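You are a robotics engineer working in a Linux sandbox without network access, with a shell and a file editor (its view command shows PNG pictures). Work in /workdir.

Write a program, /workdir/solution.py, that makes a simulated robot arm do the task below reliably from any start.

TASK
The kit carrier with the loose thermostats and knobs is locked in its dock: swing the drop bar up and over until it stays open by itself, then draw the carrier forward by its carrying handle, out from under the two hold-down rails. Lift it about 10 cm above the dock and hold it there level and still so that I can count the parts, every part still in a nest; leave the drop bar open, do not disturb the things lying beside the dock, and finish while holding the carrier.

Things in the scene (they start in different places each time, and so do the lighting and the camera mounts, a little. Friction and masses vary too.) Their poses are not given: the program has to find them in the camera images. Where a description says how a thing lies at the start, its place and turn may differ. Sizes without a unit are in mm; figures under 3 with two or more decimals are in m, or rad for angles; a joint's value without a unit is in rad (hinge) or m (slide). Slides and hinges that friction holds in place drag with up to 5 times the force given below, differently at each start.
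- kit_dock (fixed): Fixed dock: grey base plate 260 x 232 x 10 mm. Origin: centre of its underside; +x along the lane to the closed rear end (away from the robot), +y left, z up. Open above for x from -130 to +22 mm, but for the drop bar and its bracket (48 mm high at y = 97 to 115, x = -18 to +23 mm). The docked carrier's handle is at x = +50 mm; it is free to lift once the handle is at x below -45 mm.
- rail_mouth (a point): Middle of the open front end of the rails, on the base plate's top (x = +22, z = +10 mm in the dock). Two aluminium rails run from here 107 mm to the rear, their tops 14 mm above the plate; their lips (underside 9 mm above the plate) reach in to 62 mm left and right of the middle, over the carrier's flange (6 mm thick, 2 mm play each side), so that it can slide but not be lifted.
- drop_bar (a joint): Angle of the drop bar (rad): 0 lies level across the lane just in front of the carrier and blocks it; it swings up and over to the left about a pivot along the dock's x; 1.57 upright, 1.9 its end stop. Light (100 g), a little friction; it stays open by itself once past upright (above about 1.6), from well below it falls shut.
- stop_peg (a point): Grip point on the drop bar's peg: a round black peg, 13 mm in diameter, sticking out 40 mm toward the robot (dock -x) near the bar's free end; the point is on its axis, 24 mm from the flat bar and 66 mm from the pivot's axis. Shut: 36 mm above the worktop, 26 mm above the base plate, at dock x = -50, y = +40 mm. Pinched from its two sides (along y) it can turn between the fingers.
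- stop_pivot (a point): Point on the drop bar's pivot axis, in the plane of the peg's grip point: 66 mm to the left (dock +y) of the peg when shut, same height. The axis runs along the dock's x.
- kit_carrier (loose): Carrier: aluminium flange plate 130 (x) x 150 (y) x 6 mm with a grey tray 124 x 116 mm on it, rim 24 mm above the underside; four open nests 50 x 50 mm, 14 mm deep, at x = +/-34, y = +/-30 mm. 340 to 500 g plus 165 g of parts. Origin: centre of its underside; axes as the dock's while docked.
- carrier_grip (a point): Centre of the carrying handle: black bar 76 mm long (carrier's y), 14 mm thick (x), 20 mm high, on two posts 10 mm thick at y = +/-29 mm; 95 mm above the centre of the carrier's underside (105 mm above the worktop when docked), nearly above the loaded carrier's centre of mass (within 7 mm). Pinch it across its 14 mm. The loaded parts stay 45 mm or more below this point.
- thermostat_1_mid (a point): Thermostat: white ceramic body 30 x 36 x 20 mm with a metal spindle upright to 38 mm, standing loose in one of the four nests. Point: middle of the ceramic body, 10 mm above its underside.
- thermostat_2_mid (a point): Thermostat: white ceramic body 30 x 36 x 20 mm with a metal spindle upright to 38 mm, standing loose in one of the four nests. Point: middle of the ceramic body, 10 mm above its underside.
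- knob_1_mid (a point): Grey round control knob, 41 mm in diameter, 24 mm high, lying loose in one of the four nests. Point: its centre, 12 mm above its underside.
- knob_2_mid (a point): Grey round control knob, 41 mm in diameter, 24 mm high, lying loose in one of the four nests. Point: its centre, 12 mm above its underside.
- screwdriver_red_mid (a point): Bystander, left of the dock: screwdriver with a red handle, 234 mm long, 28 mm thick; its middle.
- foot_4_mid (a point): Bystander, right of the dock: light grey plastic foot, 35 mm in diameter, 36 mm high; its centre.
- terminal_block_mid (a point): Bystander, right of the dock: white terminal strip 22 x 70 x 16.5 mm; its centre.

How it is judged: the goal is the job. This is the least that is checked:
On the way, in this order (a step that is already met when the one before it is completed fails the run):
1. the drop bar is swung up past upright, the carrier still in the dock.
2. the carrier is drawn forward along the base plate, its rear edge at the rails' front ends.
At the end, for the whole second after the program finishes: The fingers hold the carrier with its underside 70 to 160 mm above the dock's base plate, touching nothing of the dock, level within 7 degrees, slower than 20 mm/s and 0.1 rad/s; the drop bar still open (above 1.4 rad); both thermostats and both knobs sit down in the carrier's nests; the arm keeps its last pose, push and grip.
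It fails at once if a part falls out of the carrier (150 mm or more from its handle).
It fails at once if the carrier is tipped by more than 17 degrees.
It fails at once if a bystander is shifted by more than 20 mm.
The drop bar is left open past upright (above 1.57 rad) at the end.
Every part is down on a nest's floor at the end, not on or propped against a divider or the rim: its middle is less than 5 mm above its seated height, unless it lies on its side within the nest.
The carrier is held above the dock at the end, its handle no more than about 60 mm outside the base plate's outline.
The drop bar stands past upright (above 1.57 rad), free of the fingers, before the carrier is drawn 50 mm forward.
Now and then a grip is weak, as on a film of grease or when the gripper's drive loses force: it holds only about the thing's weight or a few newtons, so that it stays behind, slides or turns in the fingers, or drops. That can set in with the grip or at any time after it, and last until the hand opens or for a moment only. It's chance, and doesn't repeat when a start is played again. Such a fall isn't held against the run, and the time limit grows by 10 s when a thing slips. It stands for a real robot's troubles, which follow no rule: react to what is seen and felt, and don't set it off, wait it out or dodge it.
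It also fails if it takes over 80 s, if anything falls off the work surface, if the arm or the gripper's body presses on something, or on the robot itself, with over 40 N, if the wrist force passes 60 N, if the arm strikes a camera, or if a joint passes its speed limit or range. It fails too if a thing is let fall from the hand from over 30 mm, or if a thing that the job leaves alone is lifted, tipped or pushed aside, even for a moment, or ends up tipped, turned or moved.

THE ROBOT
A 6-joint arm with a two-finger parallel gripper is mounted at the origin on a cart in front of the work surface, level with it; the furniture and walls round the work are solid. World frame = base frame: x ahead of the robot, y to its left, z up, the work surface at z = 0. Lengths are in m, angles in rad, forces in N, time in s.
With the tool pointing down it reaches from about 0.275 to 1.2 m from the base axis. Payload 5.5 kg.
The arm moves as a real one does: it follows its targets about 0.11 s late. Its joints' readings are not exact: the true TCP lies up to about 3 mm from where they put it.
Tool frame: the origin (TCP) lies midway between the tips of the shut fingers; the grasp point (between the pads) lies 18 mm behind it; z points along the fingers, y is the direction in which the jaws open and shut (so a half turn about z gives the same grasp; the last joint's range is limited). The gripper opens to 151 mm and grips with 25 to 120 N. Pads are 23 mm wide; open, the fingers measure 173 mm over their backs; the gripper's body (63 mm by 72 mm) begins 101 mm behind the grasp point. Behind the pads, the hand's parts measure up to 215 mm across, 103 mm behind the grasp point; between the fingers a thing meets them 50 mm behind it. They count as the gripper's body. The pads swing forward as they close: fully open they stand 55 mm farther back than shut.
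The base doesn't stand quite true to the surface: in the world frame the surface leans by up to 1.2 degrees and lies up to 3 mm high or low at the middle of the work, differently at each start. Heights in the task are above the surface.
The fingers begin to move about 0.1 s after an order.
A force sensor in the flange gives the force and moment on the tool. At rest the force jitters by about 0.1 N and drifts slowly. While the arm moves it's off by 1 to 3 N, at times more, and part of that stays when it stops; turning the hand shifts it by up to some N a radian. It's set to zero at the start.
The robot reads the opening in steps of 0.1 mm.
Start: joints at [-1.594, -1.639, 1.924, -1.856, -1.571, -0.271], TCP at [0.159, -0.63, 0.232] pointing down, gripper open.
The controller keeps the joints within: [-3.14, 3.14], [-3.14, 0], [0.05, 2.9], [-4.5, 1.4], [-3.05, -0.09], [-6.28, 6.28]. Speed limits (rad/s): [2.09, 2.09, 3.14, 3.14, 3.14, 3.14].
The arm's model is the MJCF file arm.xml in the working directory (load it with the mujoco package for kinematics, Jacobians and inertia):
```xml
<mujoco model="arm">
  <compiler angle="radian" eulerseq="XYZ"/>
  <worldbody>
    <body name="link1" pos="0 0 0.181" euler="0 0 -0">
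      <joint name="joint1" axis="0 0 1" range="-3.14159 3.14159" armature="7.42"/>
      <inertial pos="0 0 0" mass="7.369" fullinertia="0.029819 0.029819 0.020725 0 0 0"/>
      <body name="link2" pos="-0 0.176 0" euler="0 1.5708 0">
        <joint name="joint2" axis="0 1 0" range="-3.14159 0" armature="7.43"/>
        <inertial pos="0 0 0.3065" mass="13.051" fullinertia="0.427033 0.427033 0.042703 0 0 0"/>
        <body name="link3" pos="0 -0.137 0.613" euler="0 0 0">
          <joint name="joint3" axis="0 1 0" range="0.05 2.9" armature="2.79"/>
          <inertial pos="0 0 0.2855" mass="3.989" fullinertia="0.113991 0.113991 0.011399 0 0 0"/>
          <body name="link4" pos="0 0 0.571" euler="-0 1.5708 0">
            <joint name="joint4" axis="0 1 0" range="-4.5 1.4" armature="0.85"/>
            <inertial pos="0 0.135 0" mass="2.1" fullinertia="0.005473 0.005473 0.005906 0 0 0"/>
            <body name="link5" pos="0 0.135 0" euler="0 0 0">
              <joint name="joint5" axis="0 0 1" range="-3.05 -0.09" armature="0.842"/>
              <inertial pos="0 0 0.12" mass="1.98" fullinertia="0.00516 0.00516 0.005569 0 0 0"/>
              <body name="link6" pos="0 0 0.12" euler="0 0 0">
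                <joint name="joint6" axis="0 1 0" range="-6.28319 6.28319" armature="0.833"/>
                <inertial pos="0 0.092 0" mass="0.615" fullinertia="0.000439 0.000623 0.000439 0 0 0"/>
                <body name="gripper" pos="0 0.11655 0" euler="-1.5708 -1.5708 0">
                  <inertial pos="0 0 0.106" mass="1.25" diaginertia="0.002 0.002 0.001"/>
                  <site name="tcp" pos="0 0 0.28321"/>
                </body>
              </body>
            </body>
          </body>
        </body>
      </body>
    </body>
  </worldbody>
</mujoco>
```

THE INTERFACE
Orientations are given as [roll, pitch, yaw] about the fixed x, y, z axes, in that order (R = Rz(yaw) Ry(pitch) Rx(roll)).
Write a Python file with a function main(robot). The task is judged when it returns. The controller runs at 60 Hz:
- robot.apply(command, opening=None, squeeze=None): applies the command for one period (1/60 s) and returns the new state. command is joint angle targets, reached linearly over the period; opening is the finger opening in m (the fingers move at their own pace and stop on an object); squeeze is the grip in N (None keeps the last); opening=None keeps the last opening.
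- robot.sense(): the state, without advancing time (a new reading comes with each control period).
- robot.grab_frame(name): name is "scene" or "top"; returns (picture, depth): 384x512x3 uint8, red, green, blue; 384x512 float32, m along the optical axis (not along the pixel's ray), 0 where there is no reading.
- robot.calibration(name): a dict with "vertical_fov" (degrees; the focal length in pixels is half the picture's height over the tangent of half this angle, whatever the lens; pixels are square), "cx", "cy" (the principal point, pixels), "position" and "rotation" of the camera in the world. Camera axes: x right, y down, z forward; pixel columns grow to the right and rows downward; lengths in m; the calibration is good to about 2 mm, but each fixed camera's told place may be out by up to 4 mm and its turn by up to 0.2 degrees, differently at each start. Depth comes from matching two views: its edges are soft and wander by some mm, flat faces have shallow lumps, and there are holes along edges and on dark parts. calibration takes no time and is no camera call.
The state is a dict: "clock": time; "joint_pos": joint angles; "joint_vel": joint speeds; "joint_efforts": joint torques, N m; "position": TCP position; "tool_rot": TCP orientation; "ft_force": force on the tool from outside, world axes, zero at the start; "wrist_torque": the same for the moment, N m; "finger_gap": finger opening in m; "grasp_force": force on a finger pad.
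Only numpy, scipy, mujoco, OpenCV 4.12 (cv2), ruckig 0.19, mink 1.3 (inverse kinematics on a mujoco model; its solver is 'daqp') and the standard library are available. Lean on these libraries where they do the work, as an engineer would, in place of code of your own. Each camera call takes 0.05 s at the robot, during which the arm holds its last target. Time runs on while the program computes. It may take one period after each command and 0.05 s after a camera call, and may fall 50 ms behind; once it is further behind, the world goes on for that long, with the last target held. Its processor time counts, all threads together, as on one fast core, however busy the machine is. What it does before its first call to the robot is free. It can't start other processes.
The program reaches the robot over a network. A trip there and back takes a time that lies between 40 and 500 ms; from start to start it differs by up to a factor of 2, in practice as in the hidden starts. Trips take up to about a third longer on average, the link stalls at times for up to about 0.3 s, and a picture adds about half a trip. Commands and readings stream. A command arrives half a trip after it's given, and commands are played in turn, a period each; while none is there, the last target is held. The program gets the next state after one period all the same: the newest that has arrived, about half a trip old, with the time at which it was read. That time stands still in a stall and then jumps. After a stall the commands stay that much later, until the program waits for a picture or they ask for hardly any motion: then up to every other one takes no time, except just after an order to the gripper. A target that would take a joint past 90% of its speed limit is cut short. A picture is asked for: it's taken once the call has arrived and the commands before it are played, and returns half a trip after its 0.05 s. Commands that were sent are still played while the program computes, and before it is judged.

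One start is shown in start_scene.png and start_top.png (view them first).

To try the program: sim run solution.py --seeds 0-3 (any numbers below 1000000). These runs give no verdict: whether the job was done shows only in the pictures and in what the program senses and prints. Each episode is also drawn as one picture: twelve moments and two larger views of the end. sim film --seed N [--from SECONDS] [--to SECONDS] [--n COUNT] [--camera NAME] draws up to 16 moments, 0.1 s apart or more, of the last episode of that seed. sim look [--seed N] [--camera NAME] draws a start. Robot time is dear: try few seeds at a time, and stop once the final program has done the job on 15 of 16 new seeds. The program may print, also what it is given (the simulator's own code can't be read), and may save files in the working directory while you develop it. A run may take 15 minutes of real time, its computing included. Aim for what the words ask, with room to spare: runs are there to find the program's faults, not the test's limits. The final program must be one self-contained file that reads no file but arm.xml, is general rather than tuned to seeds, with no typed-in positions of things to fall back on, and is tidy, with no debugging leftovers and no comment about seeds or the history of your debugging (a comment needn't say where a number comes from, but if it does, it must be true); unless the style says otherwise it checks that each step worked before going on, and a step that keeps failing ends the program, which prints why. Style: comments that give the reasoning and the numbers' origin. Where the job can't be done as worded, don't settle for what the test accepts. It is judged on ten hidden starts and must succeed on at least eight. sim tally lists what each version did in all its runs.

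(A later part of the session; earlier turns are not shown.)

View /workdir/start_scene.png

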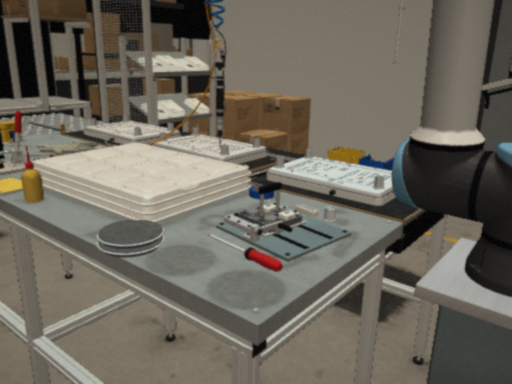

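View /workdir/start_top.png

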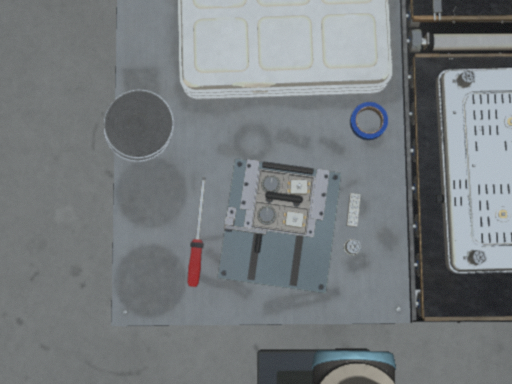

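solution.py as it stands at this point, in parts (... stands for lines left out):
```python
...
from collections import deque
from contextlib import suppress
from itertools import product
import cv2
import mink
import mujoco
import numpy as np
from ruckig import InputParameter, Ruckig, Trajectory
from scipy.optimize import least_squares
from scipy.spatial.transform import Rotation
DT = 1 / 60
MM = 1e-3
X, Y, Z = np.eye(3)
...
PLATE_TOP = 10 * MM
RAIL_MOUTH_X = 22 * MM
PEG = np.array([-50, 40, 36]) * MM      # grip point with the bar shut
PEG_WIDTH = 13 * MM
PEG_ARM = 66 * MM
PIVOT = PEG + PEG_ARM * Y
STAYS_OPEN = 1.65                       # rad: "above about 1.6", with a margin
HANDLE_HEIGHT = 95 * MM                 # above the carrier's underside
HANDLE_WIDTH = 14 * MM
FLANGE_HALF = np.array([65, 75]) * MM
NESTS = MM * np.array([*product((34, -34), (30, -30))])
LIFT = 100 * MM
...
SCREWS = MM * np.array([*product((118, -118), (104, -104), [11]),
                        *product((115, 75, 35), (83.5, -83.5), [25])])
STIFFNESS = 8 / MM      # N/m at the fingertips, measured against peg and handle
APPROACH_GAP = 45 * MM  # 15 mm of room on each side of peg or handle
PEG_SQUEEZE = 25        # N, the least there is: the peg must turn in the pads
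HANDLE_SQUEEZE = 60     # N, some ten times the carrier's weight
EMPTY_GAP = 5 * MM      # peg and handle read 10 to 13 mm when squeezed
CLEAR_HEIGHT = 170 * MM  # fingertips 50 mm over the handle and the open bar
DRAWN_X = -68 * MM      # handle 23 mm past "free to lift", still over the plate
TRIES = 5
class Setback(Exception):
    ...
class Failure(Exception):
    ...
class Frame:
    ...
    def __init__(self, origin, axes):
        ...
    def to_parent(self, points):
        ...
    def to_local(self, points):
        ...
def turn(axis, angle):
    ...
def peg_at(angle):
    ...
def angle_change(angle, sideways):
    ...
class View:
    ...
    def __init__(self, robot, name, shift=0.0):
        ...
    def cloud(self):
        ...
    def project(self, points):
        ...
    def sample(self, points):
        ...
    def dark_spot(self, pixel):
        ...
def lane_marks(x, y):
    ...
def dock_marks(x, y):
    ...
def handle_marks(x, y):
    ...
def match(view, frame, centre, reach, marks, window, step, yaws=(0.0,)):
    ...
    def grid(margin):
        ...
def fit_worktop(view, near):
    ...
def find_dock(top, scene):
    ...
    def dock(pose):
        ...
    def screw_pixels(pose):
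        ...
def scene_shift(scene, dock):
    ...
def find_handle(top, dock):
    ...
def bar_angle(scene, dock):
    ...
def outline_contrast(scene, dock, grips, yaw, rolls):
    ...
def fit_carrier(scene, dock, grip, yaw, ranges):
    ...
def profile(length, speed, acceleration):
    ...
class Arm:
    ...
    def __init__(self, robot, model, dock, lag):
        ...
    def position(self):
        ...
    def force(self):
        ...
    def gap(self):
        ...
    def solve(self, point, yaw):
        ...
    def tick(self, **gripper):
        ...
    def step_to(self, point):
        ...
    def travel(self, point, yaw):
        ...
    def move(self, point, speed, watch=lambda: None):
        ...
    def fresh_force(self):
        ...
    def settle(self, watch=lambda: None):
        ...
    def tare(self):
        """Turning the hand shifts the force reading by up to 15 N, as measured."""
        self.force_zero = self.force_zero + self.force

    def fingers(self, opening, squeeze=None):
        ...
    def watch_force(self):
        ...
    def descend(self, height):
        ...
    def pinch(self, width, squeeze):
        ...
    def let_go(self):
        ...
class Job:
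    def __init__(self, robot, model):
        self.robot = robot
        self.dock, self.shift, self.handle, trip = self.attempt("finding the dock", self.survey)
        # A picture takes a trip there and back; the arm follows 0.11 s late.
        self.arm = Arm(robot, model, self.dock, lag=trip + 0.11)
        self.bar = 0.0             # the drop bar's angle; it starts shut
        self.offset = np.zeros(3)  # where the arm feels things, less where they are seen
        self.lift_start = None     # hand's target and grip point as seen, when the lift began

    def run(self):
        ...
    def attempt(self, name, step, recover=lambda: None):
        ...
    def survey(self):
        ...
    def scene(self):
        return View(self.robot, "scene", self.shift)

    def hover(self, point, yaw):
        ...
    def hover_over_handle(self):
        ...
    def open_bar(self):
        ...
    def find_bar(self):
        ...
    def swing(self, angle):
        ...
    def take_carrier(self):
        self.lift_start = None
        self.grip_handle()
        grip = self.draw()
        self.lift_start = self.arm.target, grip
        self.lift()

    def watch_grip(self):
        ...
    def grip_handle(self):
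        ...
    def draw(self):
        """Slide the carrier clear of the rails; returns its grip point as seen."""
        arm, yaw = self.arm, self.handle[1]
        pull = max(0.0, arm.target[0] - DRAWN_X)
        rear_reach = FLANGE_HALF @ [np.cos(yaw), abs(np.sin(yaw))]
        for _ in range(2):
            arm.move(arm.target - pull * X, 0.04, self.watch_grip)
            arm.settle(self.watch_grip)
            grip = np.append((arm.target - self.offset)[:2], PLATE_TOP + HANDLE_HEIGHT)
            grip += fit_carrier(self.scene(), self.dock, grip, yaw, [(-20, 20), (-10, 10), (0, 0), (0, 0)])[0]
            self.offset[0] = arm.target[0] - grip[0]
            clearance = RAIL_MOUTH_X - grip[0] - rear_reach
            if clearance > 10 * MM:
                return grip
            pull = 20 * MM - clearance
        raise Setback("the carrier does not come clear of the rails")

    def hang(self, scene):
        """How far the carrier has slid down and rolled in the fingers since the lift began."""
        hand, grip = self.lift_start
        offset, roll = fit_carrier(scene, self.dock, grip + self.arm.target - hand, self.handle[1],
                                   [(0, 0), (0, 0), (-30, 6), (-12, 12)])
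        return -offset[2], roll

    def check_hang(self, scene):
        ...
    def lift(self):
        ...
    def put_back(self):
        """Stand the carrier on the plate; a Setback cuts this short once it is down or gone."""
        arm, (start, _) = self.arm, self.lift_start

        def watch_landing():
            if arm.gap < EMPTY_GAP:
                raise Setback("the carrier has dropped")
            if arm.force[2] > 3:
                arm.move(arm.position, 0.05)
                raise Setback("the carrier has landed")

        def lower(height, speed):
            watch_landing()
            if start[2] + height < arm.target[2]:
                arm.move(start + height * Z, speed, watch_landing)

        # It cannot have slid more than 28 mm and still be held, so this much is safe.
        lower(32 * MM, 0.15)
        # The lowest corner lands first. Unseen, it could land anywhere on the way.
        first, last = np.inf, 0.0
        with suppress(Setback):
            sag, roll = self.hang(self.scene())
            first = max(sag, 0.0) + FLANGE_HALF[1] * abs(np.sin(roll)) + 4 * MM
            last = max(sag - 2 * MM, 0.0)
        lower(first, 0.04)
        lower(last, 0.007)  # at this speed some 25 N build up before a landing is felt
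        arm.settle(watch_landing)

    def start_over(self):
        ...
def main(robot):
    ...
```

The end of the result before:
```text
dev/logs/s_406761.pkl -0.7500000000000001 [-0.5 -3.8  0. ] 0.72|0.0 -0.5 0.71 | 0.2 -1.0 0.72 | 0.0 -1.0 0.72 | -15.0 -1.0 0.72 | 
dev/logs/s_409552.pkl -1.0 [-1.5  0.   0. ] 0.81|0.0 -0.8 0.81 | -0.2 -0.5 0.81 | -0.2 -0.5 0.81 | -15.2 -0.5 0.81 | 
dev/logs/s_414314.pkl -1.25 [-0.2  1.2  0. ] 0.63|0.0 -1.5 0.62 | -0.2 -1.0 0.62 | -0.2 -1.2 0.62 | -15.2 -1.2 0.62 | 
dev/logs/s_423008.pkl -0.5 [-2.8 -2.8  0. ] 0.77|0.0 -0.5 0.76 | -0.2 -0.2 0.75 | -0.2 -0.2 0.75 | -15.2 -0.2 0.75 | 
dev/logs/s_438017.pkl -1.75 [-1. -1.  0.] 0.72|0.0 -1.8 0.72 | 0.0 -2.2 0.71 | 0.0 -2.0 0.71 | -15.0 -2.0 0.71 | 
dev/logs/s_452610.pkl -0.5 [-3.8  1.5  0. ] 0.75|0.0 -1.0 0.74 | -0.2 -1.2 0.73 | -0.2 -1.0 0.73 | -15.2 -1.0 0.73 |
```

```bash
cd /workdir; python - <<'E'
s=open('solution.py').read()
def rep(a,b):
    global s
    assert s.count(a)==1,(s.count(a),a);s=s.replace(a,b)
rep("# hand's target and grip point as seen, when the lift began","# hand's target, and grip point and roll as seen, before the lift")
rep('''        grip = self.draw()
        self.lift_start = self.arm.target, grip
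''','''        grip, roll = self.draw()
        self.lift_start = self.arm.target, grip, roll
''')
rep("returns its grip point as seen.","returns its grip point and roll as seen.")
rep('''            grip += fit_carrier(self.scene(), self.dock, grip, yaw, [(-20, 20), (-10, 10), (0, 0), (0, 0)])[0]
''','''            shift, roll = fit_carrier(self.scene(), self.dock, grip, yaw, [(-20, 20), (-10, 10), (0, 0), (-4, 4)])
            grip += shift
''')
rep("                return grip\n","                return grip, roll\n")
rep('''        """How far the carrier has slid down and rolled in the fingers since the lift began."""
        hand, grip = self.lift_start
        offset, roll = fit_carrier(scene, self.dock, grip + self.arm.target - hand, self.handle[1],
                                   [(0, 0), (0, 0), (-30, 6), (-12, 12)])
        return -offset[2], roll
''','''        """How far the carrier has slid down and rolled in the fingers.

        Both count from how it looked level on the plate, which takes out the
        fit's own error of up to about 2 degrees.
        """
        hand, grip, level = self.lift_start
        shift, roll = fit_carrier(scene, self.dock, grip + self.arm.target - hand, self.handle[1],
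                                  [(0, 0), (0, 0), (-30, 6), (-12, 12)])
        return -shift[2], roll - level
''')
rep("arm, (start, _) = self.arm, self.lift_start","arm, start = self.arm, self.lift_start[0]")
rep("self.dock, self.shift, self.handle","self.dock, self.pixel_shift, self.handle")
rep('"scene", self.shift)','"scene", self.pixel_shift)')
rep('"""Turning the hand shifts the force reading by up to 15 N, as measured."""','"""Zero the force at rest: turning the hand was seen to shift it by some 15 N."""')
open('solution.py','w').write(s)
E
cat solution.py; awk 'length>120' solution.py
```

```text
"""Open the dock's drop bar, draw the kit carrier out and hold it up level.

The cameras place the dock to within about a centimetre of where the arm finds
it, and the arm is stiff, so both grips are centred by touch. Force readings
arrive some tenths of a second late: motion that may meet something is made in
steps too small to overload the wrist, or slowly.

Lengths are in metres; positions are in the dock's frame unless called "world".
"""
from collections import deque
from contextlib import suppress
from itertools import product

import cv2
import mink
import mujoco
import numpy as np
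from ruckig import InputParameter, Ruckig, Trajectory
from scipy.optimize import least_squares
from scipy.spatial.transform import Rotation

DT = 1 / 60
MM = 1e-3
X, Y, Z = np.eye(3)

# Geometry from the task description.
PLATE_TOP = 10 * MM
RAIL_MOUTH_X = 22 * MM
PEG = np.array([-50, 40, 36]) * MM      # grip point with the bar shut
PEG_WIDTH = 13 * MM
PEG_ARM = 66 * MM
PIVOT = PEG + PEG_ARM * Y
STAYS_OPEN = 1.65                       # rad: "above about 1.6", with a margin
HANDLE_HEIGHT = 95 * MM                 # above the carrier's underside
HANDLE_WIDTH = 14 * MM
FLANGE_HALF = np.array([65, 75]) * MM
NESTS = MM * np.array([*product((34, -34), (30, -30))])
LIFT = 100 * MM

# The ten dark screw heads on plate and rails, measured in top-camera pictures.
SCREWS = MM * np.array([*product((118, -118), (104, -104), [11]),
                        *product((115, 75, 35), (83.5, -83.5), [25])])

STIFFNESS = 8 / MM      # N/m at the fingertips, measured against peg and handle
APPROACH_GAP = 45 * MM  # 15 mm of room on each side of peg or handle
PEG_SQUEEZE = 25        # N, the least there is: the peg must turn in the pads
HANDLE_SQUEEZE = 60     # N, some ten times the carrier's weight
EMPTY_GAP = 5 * MM      # peg and handle read 10 to 13 mm when squeezed
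CLEAR_HEIGHT = 170 * MM  # fingertips 50 mm over the handle and the open bar
DRAWN_X = -68 * MM      # handle 23 mm past "free to lift", still over the plate
TRIES = 5


class Setback(Exception):
    """A step did not work; it may be tried again."""


class Failure(Exception):
    """The job cannot go on."""


class Frame:
    """A rigid pose: origin and axes in the parent frame."""

    def __init__(self, origin, axes):
        self.origin, self.axes = np.array(origin, float), axes

    def to_parent(self, points):
        return points @ self.axes.T + self.origin

    def to_local(self, points):
        return (points - self.origin) @ self.axes


def turn(axis, angle):
    return Rotation.from_rotvec(axis * angle).as_matrix()


def peg_at(angle):
    """The peg's grip point with the drop bar at an angle."""
    return PIVOT + PEG_ARM * np.array([0, -np.cos(angle), np.sin(angle)])


def angle_change(angle, sideways):
    """The turn of the bar that a sideways shift of the pinched peg stands for.

    Near level the peg hardly moves sideways, so there the shift is mistrusted.
    """
    return sideways / PEG_ARM * np.sin(angle) / (np.sin(angle) ** 2 + 0.05)


# ---------------------------------------------------------------- vision

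class View:
    """One picture with its depth and camera model."""

    def __init__(self, robot, name, shift=0.0):
        cal = robot.calibration(name)
        picture, self.depth = robot.grab_frame(name)
        self.grey = picture.astype(np.float32).mean(axis=2)
        # In the logarithm a contrast is the same under any lighting.
        self.log = np.log(self.grey + 5)
        self.focal = len(picture) / 2 / np.tan(np.radians(cal["vertical_fov"]) / 2)
        self.centre = np.array([cal["cx"], cal["cy"]]) + shift
        self.pose = Frame(cal["position"], Rotation.from_euler("xyz", cal["rotation"]).as_matrix())

    def cloud(self):
        """World points of all pixels that have a depth."""
        rows, cols = np.nonzero(self.depth)
        rays = np.c_[(np.c_[cols, rows] - self.centre) / self.focal, np.ones(len(rows))]
        return self.pose.to_parent(rays * self.depth[rows, cols, None])

    def project(self, points):
        seen = self.pose.to_local(points)
        return seen[..., :2] / seen[..., 2:] * self.focal + self.centre

    def sample(self, points):
        """Log brightness at a two-dimensional array of world points."""
        pixels = self.project(points).astype(np.float32)
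        return cv2.remap(self.log, pixels, None, cv2.INTER_LINEAR, borderMode=cv2.BORDER_REPLICATE)

    def dark_spot(self, pixel):
        """Centre of the screw head near a pixel (a head is about 5 pixels wide)."""
        rows, cols = np.mgrid[-5:6, -5:6]
        radius = np.hypot(rows, cols)
        for _ in range(6):
            patch = cv2.getRectSubPix(self.grey, (11, 11), tuple(pixel))
            surround = np.percentile(patch[(radius > 2.5) & (radius < 4)], 30)
            weight = np.clip(0.93 * surround - patch, 0, None) * (radius < 3.2)
            if not weight.any():
                break
            pixel = pixel + np.array([np.average(cols, weights=weight), np.average(rows, weights=weight)])
        return pixel


# The dark marks below are in mm. Strips and rear stop were measured in the
# top camera's pictures; the handle's size is the task's.

def lane_marks(x, y):
    """Wear strips and screws on the open front half of the plate."""
    marks = (abs(abs(y) - 45) < 7) & (x > -125) & (x < -20)
    return marks | (np.hypot(x + 118, abs(y) - 104) < 5)


def dock_marks(x, y):
    marks = lane_marks(x, y) | ((abs(x - 123) < 6) & (abs(y) < 55))
    for screw in SCREWS / MM:
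        marks |= np.hypot(x - screw[0], y - screw[1]) < 5
    return marks


def handle_marks(x, y):
    return (abs(x) < 7.5) & (abs(y) < 38)


def match(view, frame, centre, reach, marks, window, step, yaws=(0.0,)):
    """Find a pattern of dark marks on the level plane through `centre`.

    The pattern, cut to `window` (x0, x1, y0, y1), is shifted by up to `reach`
    (x, y) in steps of `step`, all in mm. Returns score, position and yaw.
    """
    def grid(margin):
        return np.mgrid[window[0] - margin[0]:window[1] + margin[0]:step,
                        window[2] - margin[1]:window[3] + margin[1]:step]

    x, y = grid(reach)
    plan = view.sample(frame.to_parent(centre + MM * np.dstack([x, y, 0 * x])))
    # The black-hat keeps dark things under 27 mm wide and drops the shading.
    dark = cv2.morphologyEx(plan, cv2.MORPH_BLACKHAT, np.ones((27 // step, 27 // step)))
    x, y = grid((0, 0))
    found = []
    for yaw in yaws:
        cos, sin = np.cos(yaw), np.sin(yaw)
        pattern = marks(cos * x + sin * y, cos * y - sin * x).astype(np.float32)
        _, score, _, (col, row) = cv2.minMaxLoc(cv2.matchTemplate(dark, pattern, cv2.TM_CCOEFF_NORMED))
        found.append((score, row * step - reach[0], col * step - reach[1], yaw))
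    score, dx, dy, yaw = max(found)
    return score, centre + MM * np.array([dx, dy, 0]), yaw


def fit_worktop(view, near):
    """Slopes in x and y, and height at `near`, of the worktop in the world."""
    points = view.cloud()
    points = points[(abs(points[:, 2]) < 25 * MM) & (np.hypot(*(points - near)[:, :2].T) < 0.3)]
    terms = np.c_[(points - near)[:, :2], np.ones(len(points))]
    keep = np.ones(len(points), bool)
    for limit in MM * np.array([8, 5, 4, 3, 3, 3, 3]):
        plane = np.linalg.lstsq(terms[keep], points[keep, 2], rcond=None)[0]
        above = points[:, 2] - terms @ plane
        keep = (above < limit) & (above > -2 * limit)  # clutter lies only on top
    return plane


def find_dock(top, scene):
    """The dock's frame in the world: lean from depth, the rest from its screws."""
    axis = top.pose.axes[:, 2]
    middle = top.pose.origin + axis * (PLATE_TOP - top.pose.origin[2]) / axis[2]
    score, rough, yaw = match(top, Frame([0, 0, 0], np.eye(3)), middle, (270, 360), dock_marks,
                              (-180, 180, -180, 180), 3, np.radians(np.arange(-48, 49, 1.5)))
    if score < 0.35:
        raise Setback(f"the dock is not in the top picture (match {score:.2f})")
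    plane = np.mean([fit_worktop(view, rough) for view in (top, scene)], axis=0)
    lean = Rotation.align_vectors([[-plane[0], -plane[1], 1]], [Z])[0].as_matrix()

    def dock(pose):
        return Frame(pose[:3], lean @ turn(Z, pose[3]))

    def screw_pixels(pose):
        return top.project(dock(pose).to_parent(SCREWS))

    pose = np.array([*rough[:2], 0, yaw])
    for _ in range(2):
        seen = np.array([top.dark_spot(pixel) for pixel in screw_pixels(pose)])
        fit = least_squares(lambda p: (screw_pixels(p) - seen).ravel(), pose, loss="soft_l1", f_scale=0.3)
        pose = fit.x
    if fit.fun.std() > 0.6:
        raise Setback(f"the dock's screws do not fit (by {fit.fun.std():.1f} pixels)")
    # Three heights, each good to about 3 mm: the screws' scale, depth, and the nominal 0.
    pose[2] = np.mean([pose[2], plane[2], 0.0])
    return dock(pose)


def scene_shift(scene, dock):
    """Pixel shift that makes the scene camera agree with the dock as found."""
    plate = PLATE_TOP * Z
    score, seen, _ = match(scene, dock, plate, (30, 30), lane_marks, (-128, -72, -114, 114), 1)
    if score < 0.35:
        raise Setback(f"the scene camera does not show the dock (match {score:.2f})")
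    lane = -100 * MM * X
    return scene.project(dock.to_parent(seen + lane)) - scene.project(dock.to_parent(plate + lane))


def find_handle(top, dock):
    """Grip point and yaw of the handle, if the carrier stands on the plate with its parts."""
    # The search ends at x = 70 mm, short of the rear stop, which looks alike. Seen
    # aslant, the handle's outline spans its top and one side: about 5 mm over its middle.
    centre = np.array([-30 * MM, 0, PLATE_TOP + HANDLE_HEIGHT + 5 * MM])
    score, point, yaw = match(top, dock, centre, (100, 60), handle_marks, (-35, 35, -50, 50), 1,
                              np.radians(np.arange(-30, 31, 1.0)))
    x, y, z = Frame(point * [1, 1, 0], turn(Z, yaw)).to_local(dock.to_local(top.cloud())).T
    z -= np.median(z[(np.hypot(x, y) < 0.3) & (abs(z) < 20 * MM)])  # the worktop's depth error
    if score < 0.5 or np.sum((np.hypot(x, y) < 40 * MM) & (z > 70 * MM)) < 10:
        raise Setback(f"no upright carrier on the dock (match {score:.2f})")
    # A nest's floor is 20 mm over the worktop, a part's top 40 mm or more.
    for nest_x, nest_y in NESTS:
        heights = z[np.hypot(x - nest_x, y - nest_y) < 12 * MM]
        if len(heights) and np.median(heights) < 29 * MM:
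            raise Setback("a nest is empty")
    return point - 5 * MM * Z, yaw


def bar_angle(scene, dock):
    """The drop bar's angle, from the place of its black peg.

    Along its arc the peg is the only band that is black over 8 mm of height
    and lighter above and below; from this camera the wear strips look thinner.
    """
    # Depth is too soft for the angle, but tells if the bar stands over its bracket.
    off_pivot = dock.to_local(scene.cloud()) - PIVOT
    standing = np.all(abs(off_pivot / MM - [10, 20, 60]) < [35, 30, 25], axis=1).sum() > 15
    angles = np.arange(1.0 if standing else 0.0, 1.95, 0.02)
    axis = np.array([peg_at(angle) for angle in angles])[:, None] + np.outer(np.linspace(-13, 20, 12) * MM, X)
    band = {rise: scene.sample(dock.to_parent(axis + rise * MM * Z)).mean(axis=1) for rise in (-10, -4, 4, 10)}
    return angles[np.argmax(band[-10] + band[10] - 2 * (band[-4] + band[4]))]


def outline_contrast(scene, dock, grips, yaw, rolls):
    """How well carriers with the given grip points and rolls fit the picture.

    From the scene camera the tray's left and front walls are dark bands over
    the bright flange, whatever lies behind the carrier.
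    """
    along = np.linspace(-1, 1, 20)[:, None]
    left, front = along * 58 * X + 58 * Y, along * 54 * Y - 62 * X
    flange = np.r_[left + [0, 6, 6], front + [-2.5, 0, 5.5]]
    wall = np.r_[left + 11 * Z, front + 11 * Z]
    model = MM * np.r_[flange, wall] - HANDLE_HEIGHT * Z
    axes = turn(Z, yaw) @ Rotation.from_rotvec(np.outer(rolls, X)).as_matrix()
    points = model @ axes.transpose(0, 2, 1) + grips[:, None]
    bright, dark = np.split(scene.sample(dock.to_parent(points)), 2, axis=1)
    return np.tanh(bright - dark).mean(axis=1)


def fit_carrier(scene, dock, grip, yaw, ranges):
    """Offset from `grip` and roll (about the jaws' axis) of the carrier as seen.

    `ranges` bounds the search in x, y, z (mm) and roll (degrees). One camera
    cannot tell all four apart, so the caller pins those it knows.
    """
    best = np.zeros(4)
    for step in (2.0, 0.25):
        trials = best + np.array(list(product(*(np.arange(lo, hi + step / 2, step) for lo, hi in ranges))))
        scores = outline_contrast(scene, dock, grip + MM * trials[:, :3], yaw, np.radians(trials[:, 3]))
        best = trials[scores.argmax()]
        ranges = [(-step, step) if hi > lo else (0, 0) for lo, hi in ranges]
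    if scores.max() < 0.25:
        raise Setback("the carrier is not where the hand should have it")
    return MM * best[:3], np.radians(best[3])


# ---------------------------------------------------------------- motion

def profile(length, speed, acceleration):
    """Fractions of a jerk-limited move from rest to rest, one for each period."""
    if length < 1e-6:
        return [1.0]
    move, trajectory = InputParameter(1), Trajectory(1)
    move.current_position, move.target_position = [0.0], [length]
    move.max_velocity, move.max_acceleration, move.max_jerk = [speed], [acceleration], [6 * acceleration]
    Ruckig(1).calculate(move, trajectory)
    times = np.append(np.arange(DT, trajectory.duration, DT), trajectory.duration)
    return [trajectory.at_time(t)[0][0] / length for t in times]


class Arm:
    """Moves the hand in the dock's frame, fingers square to the plate."""

    def __init__(self, robot, model, dock, lag):
        self.robot, self.dock, self.lag = robot, dock, lag
        self.kinematics = mink.Configuration(model)
        self.goal = mink.FrameTask("tcp", "site", position_cost=1.0, orientation_cost=1.0)
        self.state = robot.sense()
        self.joints = np.array(self.state["joint_pos"])
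        self.target, self.yaw = self.position, 0.0  # at yaw 0 the jaws open along y
        self.recent_forces = deque([self.state["ft_force"]], maxlen=5)
        self.force_zero = np.zeros(3)

    @property
    def position(self):
        return self.dock.to_local(np.array(self.state["position"]))

    @property
    def force(self):
        """Median of five readings: fingers that snap shut jolt the sensor for one or two."""
        return np.median(self.recent_forces, axis=0) @ self.dock.axes - self.force_zero

    @property
    def gap(self):
        return self.state["finger_gap"]

    def solve(self, point, yaw):
        axes = self.dock.axes @ turn(Z, yaw) @ turn(X, np.pi)
        self.goal.set_target(mink.SE3.from_rotation_and_translation(
            mink.SO3.from_matrix(axes), self.dock.to_parent(point)))
        self.kinematics.update(self.joints)
< truncated lines 346-355 >
...   """One period; tells whether a new reading came with it."""
        before = self.state["clock"]
        self.state = self.robot.apply(self.joints, **gripper)
        fresh = self.state["clock"] > before
        if fresh:
            self.recent_forces.append(self.state["ft_force"])
        return fresh

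    def step_to(self, point):
        self.target, self.joints = point, self.solve(point, self.yaw)
        self.tick()

    def travel(self, point, yaw):
        """Free move in joint space, at about half the joints' speed limits."""
        start, end = self.joints, self.solve(point, yaw)
        shares = np.array([1, 1, 1, 1.5, 1.5, 1.5])
        for u in profile(max(abs(end - start) / shares), 1.0, 2.0):
            self.joints = start + u * (end - start)
            self.tick()
        self.target, self.yaw = point, yaw

    def move(self, point, speed, watch=lambda: None):
        """Straight move; `watch` is called each period and may raise a Setback."""
        start = self.target
        for u in profile(np.linalg.norm(point - start), speed, max(0.15, 3 * speed)):
            self.step_to(start + u * (point - start))
            watch()

    def fresh_force(self):
        """The force from readings that are all yet to come."""
        count = 0
        while count < self.recent_forces.maxlen:
            count += self.tick()
        return self.force

    def settle(self, watch=lambda: None):
        """Wait until the readings show the arm at rest after the last command."""
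        # Only new readings count, so a stall of the link lengthens the wait.
        waited = 0.0
        while waited < self.lag or (abs(self.state["joint_vel"]).max() > 0.005 and waited < self.lag + 1.5):
            waited += DT * self.tick()
            watch()

    def tare(self):
        """Zero the force at rest: turning the hand was seen to shift it by some 15 N."""
        self.force_zero = self.force_zero + self.force

    def fingers(self, opening, squeeze=None):
        """Order the fingers and wait until they are there or press as ordered."""
        self.tick(opening=opening, squeeze=squeeze)
        waited = 0.0
        while waited < self.lag + 1.0:
            waited += DT * self.tick()
            if abs(self.gap - opening) < 0.6 * MM or (squeeze and self.state["grasp_force"] > 0.9 * squeeze):
                break

    def watch_force(self):
        push = np.linalg.norm(self.force)
        if push > 25:
            self.move(self.position, 0.05)  # take back the commands still on their way
            raise Setback(f"the hand met a force of {push:.0f} N")

    def descend(self, height):
        """Bring the open fingers, at rest over a thing, down round it."""
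        self.tare()
        self.move(np.append(self.target[:2], height), 0.1, self.watch_force)
        self.settle(self.watch_force)
        self.tare()

    def pinch(self, width, squeeze):
        """Close on a thing that cannot give way, centring the hand on it.

        The fingers close even when only one touches, bending the arm aside, so
        they go in by 2.5 mm each at a time: at most 20 N at this stiffness.
        """
        jaw = turn(Z, self.yaw) @ Y
        for room in MM * np.array([9, 6.5, 4, 1.5]):
            self.fingers(width + 2 * room)
            push = self.fresh_force() @ jaw
            if abs(push) > 2:
                self.move(self.target + jaw * (np.sign(push) * room + push / STIFFNESS), 0.03)
                self.settle()
                break
        self.fingers(0.0, squeeze)
        self.fresh_force()  # passes over the jolt of closing
        for _ in range(4):
            push = self.fresh_force() @ jaw
            if abs(push) < 3:
                break
            self.move(self.target + jaw * push / STIFFNESS, 0.03)
            self.settle()
        if not EMPTY_GAP < self.gap < width + 4 * MM:
            raise Setback(f"the fingers closed to {self.gap / MM:.1f} mm on a thing of {width / MM:.0f} mm")

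    def let_go(self):
        """Open the fingers and rise to the clear height."""
        self.tick(squeeze=PEG_SQUEEZE)
        self.fingers(APPROACH_GAP)
        self.move(np.append(self.target[:2], max(self.target[2], CLEAR_HEIGHT)), 0.15)


# ---------------------------------------------------------------- the job

class Job:
    def __init__(self, robot, model):
        self.robot = robot
        self.dock, self.pixel_shift, self.handle, trip = self.attempt("finding the dock", self.survey)
        # A picture takes a trip there and back; the arm follows 0.11 s late.
        self.arm = Arm(robot, model, self.dock, lag=trip + 0.11)
        self.bar = 0.0             # the drop bar's angle; it starts shut
        self.offset = np.zeros(3)  # where the arm feels things, less where they are seen
        self.lift_start = None     # hand's target, and grip point and roll as seen, before the lift

    def run(self):
        self.attempt("opening the drop bar", self.open_bar, self.find_bar)
        self.attempt("taking the carrier", self.take_carrier, self.start_over)

    def attempt(self, name, step, recover=lambda: None):
        for _ in range(TRIES):
            try:
                return step()
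            except Setback as setback:
                print(f"{self.robot.sense()['clock']:.1f} s, {name}: {setback}")
            recover()
        raise Failure(f"{name} failed {TRIES} times")

    def survey(self):
        """Dock, scene camera's shift, handle, and the time that a picture takes."""
        top = View(self.robot, "top")
        start = self.robot.sense()["clock"]
        scene = View(self.robot, "scene")
        trip = np.clip(self.robot.sense()["clock"] - start, 0.2, 0.8)
        dock = find_dock(top, scene)
        return dock, scene_shift(scene, dock), find_handle(top, dock), trip

    def scene(self):
        return View(self.robot, "scene", self.pixel_shift)

    def hover(self, point, yaw):
        self.arm.travel(np.append((point + self.offset)[:2], CLEAR_HEIGHT), yaw)
        self.arm.settle()

    def hover_over_handle(self):
        point, yaw = self.handle
        # Aiming 3 mm forward lets the rear finger touch first: the carrier can
        # slide that way, whereas the other way it meets the rear stop.
        self.hover(point - 3 * MM * X, yaw + np.pi / 2)

    # The drop bar

    def open_bar(self):
        arm, peg = self.arm, peg_at(self.bar)
        arm.tick(opening=APPROACH_GAP, squeeze=PEG_SQUEEZE)
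        self.hover(peg - 3 * MM * X, 0.0)  # toward the peg's tip, to keep off the flat bar
        # Deep, as the peg will roll 8 mm down the pads; still 7 mm over the plate.
        arm.descend(peg[2] - 19 * MM)
        arm.pinch(PEG_WIDTH, PEG_SQUEEZE)
        surprise = arm.target[1] - peg[1] - self.offset[1]
        if self.bar < 0.1:  # level, the peg's y is known whatever the exact angle
            self.offset[1] += surprise
        self.swing(self.bar + angle_change(self.bar, surprise))
        arm.let_go()
        self.hover_over_handle()
        angle = bar_angle(self.scene(), self.dock)
        if angle < STAYS_OPEN:
            raise Setback(f"the drop bar stands at {angle:.2f} rad")

    def find_bar(self):
        """Once let go, the bar falls shut or its hinge's friction holds it partway."""
        self.arm.let_go()
        self.bar = bar_angle(self.scene(), self.dock)

    def swing(self, angle):
        """Carry the peg round the pivot to 1.82 rad: well past 1.6, short of the stop.

        Until the bar is nearly upright, the peg does not spin between the rubber
        pads but rolls down the one that pushes it. The hand rises by that much
        more than the circle, or the bar would wedge against its pivot. Force
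        along the bar means that the peg has slid in the pads and the angle is
        not as thought: the hand yields sideways and corrects the angle with it.
        """
        arm, end = self.arm, 1.82
        rolling_radius, rolling_end = 6 * MM, 1.4  # the peg sinks a little into the pads
        yield_time = 2.5 * arm.lag                 # slow enough not to ring with the lag
        shares = deque(profile(abs(end - angle) * PEG_ARM, 0.025, 0.15))
        done, paused = 0.0, 0.0
        while shares:
            if not EMPTY_GAP < arm.gap < PEG_WIDTH + 2 * MM:
                raise Setback("the fingers lost the peg")
            advance = 0.0
            if np.linalg.norm(arm.force) < 22:  # a free swing takes up to about 15 N
                advance = (end - angle) * (shares[0] - done) / max(1 - done, 1e-9)
                done = shares.popleft()
            elif (paused := paused + DT) > 4:
                raise Setback("the drop bar binds")
            outward = (peg_at(angle) - PIVOT) / PEG_ARM
            give = (arm.force @ outward) * outward[1] / STIFFNESS * DT / yield_time
            rolled = rolling_radius * advance * (angle < rolling_end)
            arm.step_to(arm.target + peg_at(angle + advance) - peg_at(angle) + rolled * Z + give * Y)
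            angle += advance + angle_change(angle, give)
        arm.settle()

    # The carrier

    def take_carrier(self):
        self.lift_start = None
        self.grip_handle()
        grip, roll = self.draw()
        self.lift_start = self.arm.target, grip, roll
        self.lift()

    def watch_grip(self):
        arm = self.arm
        if arm.gap < EMPTY_GAP:
            raise Setback("the handle slipped out of the fingers")
        if arm.state["grasp_force"] < 0.6 * HANDLE_SQUEEZE:
            raise Setback(f"the grip fell to {arm.state['grasp_force']:.0f} N")
        arm.watch_force()

    def grip_handle(self):
        arm = self.arm
        # The pads' middle, 18 mm behind the fingertips, goes on the handle's.
        arm.descend(PLATE_TOP + HANDLE_HEIGHT - 18 * MM)
        arm.pinch(HANDLE_WIDTH, HANDLE_SQUEEZE)
        # Closing pads swing forward and press the carrier down. Take that off,
        # and 3 N of its weight of 5 to 6.5 N, so that it slides lightly.
        ease = np.clip((arm.force[2] + 3) / STIFFNESS, 0, 2 * MM)
        arm.move(arm.target + ease * Z, 0.01, self.watch_grip)

    def draw(self):
        """Slide the carrier clear of the rails; returns its grip point and roll as seen."""
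        arm, yaw = self.arm, self.handle[1]
        pull = max(0.0, arm.target[0] - DRAWN_X)
        rear_reach = FLANGE_HALF @ [np.cos(yaw), abs(np.sin(yaw))]
        for _ in range(2):
            arm.move(arm.target - pull * X, 0.04, self.watch_grip)
            arm.settle(self.watch_grip)
            grip = np.append((arm.target - self.offset)[:2], PLATE_TOP + HANDLE_HEIGHT)
            shift, roll = fit_carrier(self.scene(), self.dock, grip, yaw, [(-20, 20), (-10, 10), (0, 0), (-4, 4)])
            grip += shift
            self.offset[0] = arm.target[0] - grip[0]
            clearance = RAIL_MOUTH_X - grip[0] - rear_reach
            if clearance > 10 * MM:
                return grip, roll
            pull = 20 * MM - clearance
        raise Setback("the carrier does not come clear of the rails")

    def hang(self, scene):
        """How far the carrier has slid down and rolled in the fingers.

        Both count from how it looked level on the plate, which takes out the
        fit's own error of up to about 2 degrees.
        """
        hand, grip, level = self.lift_start
        shift, roll = fit_carrier(scene, self.dock, grip + self.arm.target - hand, self.handle[1],
                                  [(0, 0), (0, 0), (-30, 6), (-12, 12)])
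        return -shift[2], roll - level

    def check_hang(self, scene):
        """A greasy grip keeps its force and its gap: only the camera shows it."""
        sag, roll = self.hang(scene)
        if sag > 6 * MM or abs(roll) > np.radians(3.5):
            raise Setback(f"the carrier slid {sag / MM:.0f} mm and rolled {np.degrees(roll):.0f} degrees")
        return sag, roll

    def lift(self):
        arm, start = self.arm, self.arm.target
        # A short lift first: a poor grip shows while a fall is still harmless.
        # Both are gentle, to leave the parts sitting in their nests.
        for height, speed in ((12 * MM, 0.03), (LIFT, 0.07)):
            arm.move(start + height * Z, speed, self.watch_grip)
            arm.settle(self.watch_grip)
            first_sag, first_roll = self.check_hang(self.scene())
        scene = self.scene()
        sag, roll = self.check_hang(scene)
        if abs(sag - first_sag) > 1.5 * MM or abs(roll - first_roll) > np.radians(1.5):
            raise Setback("the carrier is creeping in the fingers")
        weight = -arm.fresh_force()[2]
        self.watch_grip()
        angle = bar_angle(scene, self.dock)
        if angle < STAYS_OPEN:
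            raise Failure("the carrier is up, but the drop bar is no longer open")
        print(f"holding the carrier ({weight:.1f} N) {(LIFT - sag) / MM:.0f} mm over the plate, "
              f"rolled {np.degrees(roll):.1f} degrees; drop bar at {angle:.2f} rad")

    # Recovery

    def put_back(self):
        """Stand the carrier on the plate; a Setback cuts this short once it is down or gone."""
        arm, start = self.arm, self.lift_start[0]

        def watch_landing():
            if arm.gap < EMPTY_GAP:
                raise Setback("the carrier has dropped")
            if arm.force[2] > 3:
                arm.move(arm.position, 0.05)
                raise Setback("the carrier has landed")

        def lower(height, speed):
            watch_landing()
            if start[2] + height < arm.target[2]:
                arm.move(start + height * Z, speed, watch_landing)

        # It cannot have slid more than 28 mm and still be held, so this much is safe.
        lower(32 * MM, 0.15)
        # The lowest corner lands first. Unseen, it could land anywhere on the way.
        first, last = np.inf, 0.0
        with suppress(Setback):
            sag, roll = self.hang(self.scene())
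            first = max(sag, 0.0) + FLANGE_HALF[1] * abs(np.sin(roll)) + 4 * MM
            last = max(sag - 2 * MM, 0.0)
        lower(first, 0.04)
        lower(last, 0.007)  # at this speed some 25 N build up before a landing is felt
        arm.settle(watch_landing)

    def start_over(self):
        """Let go of the carrier, clear the top camera's view and find it again."""
        arm = self.arm
        if self.lift_start is not None:
            with suppress(Setback):
                self.put_back()
        arm.let_go()
        # 0.6 rad about the base, back the way the arm came, is some 0.3 m aside.
        over = self.dock.to_parent(np.append(arm.target[:2], 0.22))
        arm.travel(self.dock.to_local(turn(Z, -0.6) @ over), arm.yaw - 0.6)
        self.handle = self.attempt("finding the carrier", lambda: find_handle(View(self.robot, "top"), self.dock))
        self.hover_over_handle()


def main(robot):
    try:
        Job(robot, mujoco.MjModel.from_xml_path("arm.xml")).run()
    except Failure as failure:
        print(f"stopped: {failure}")
```

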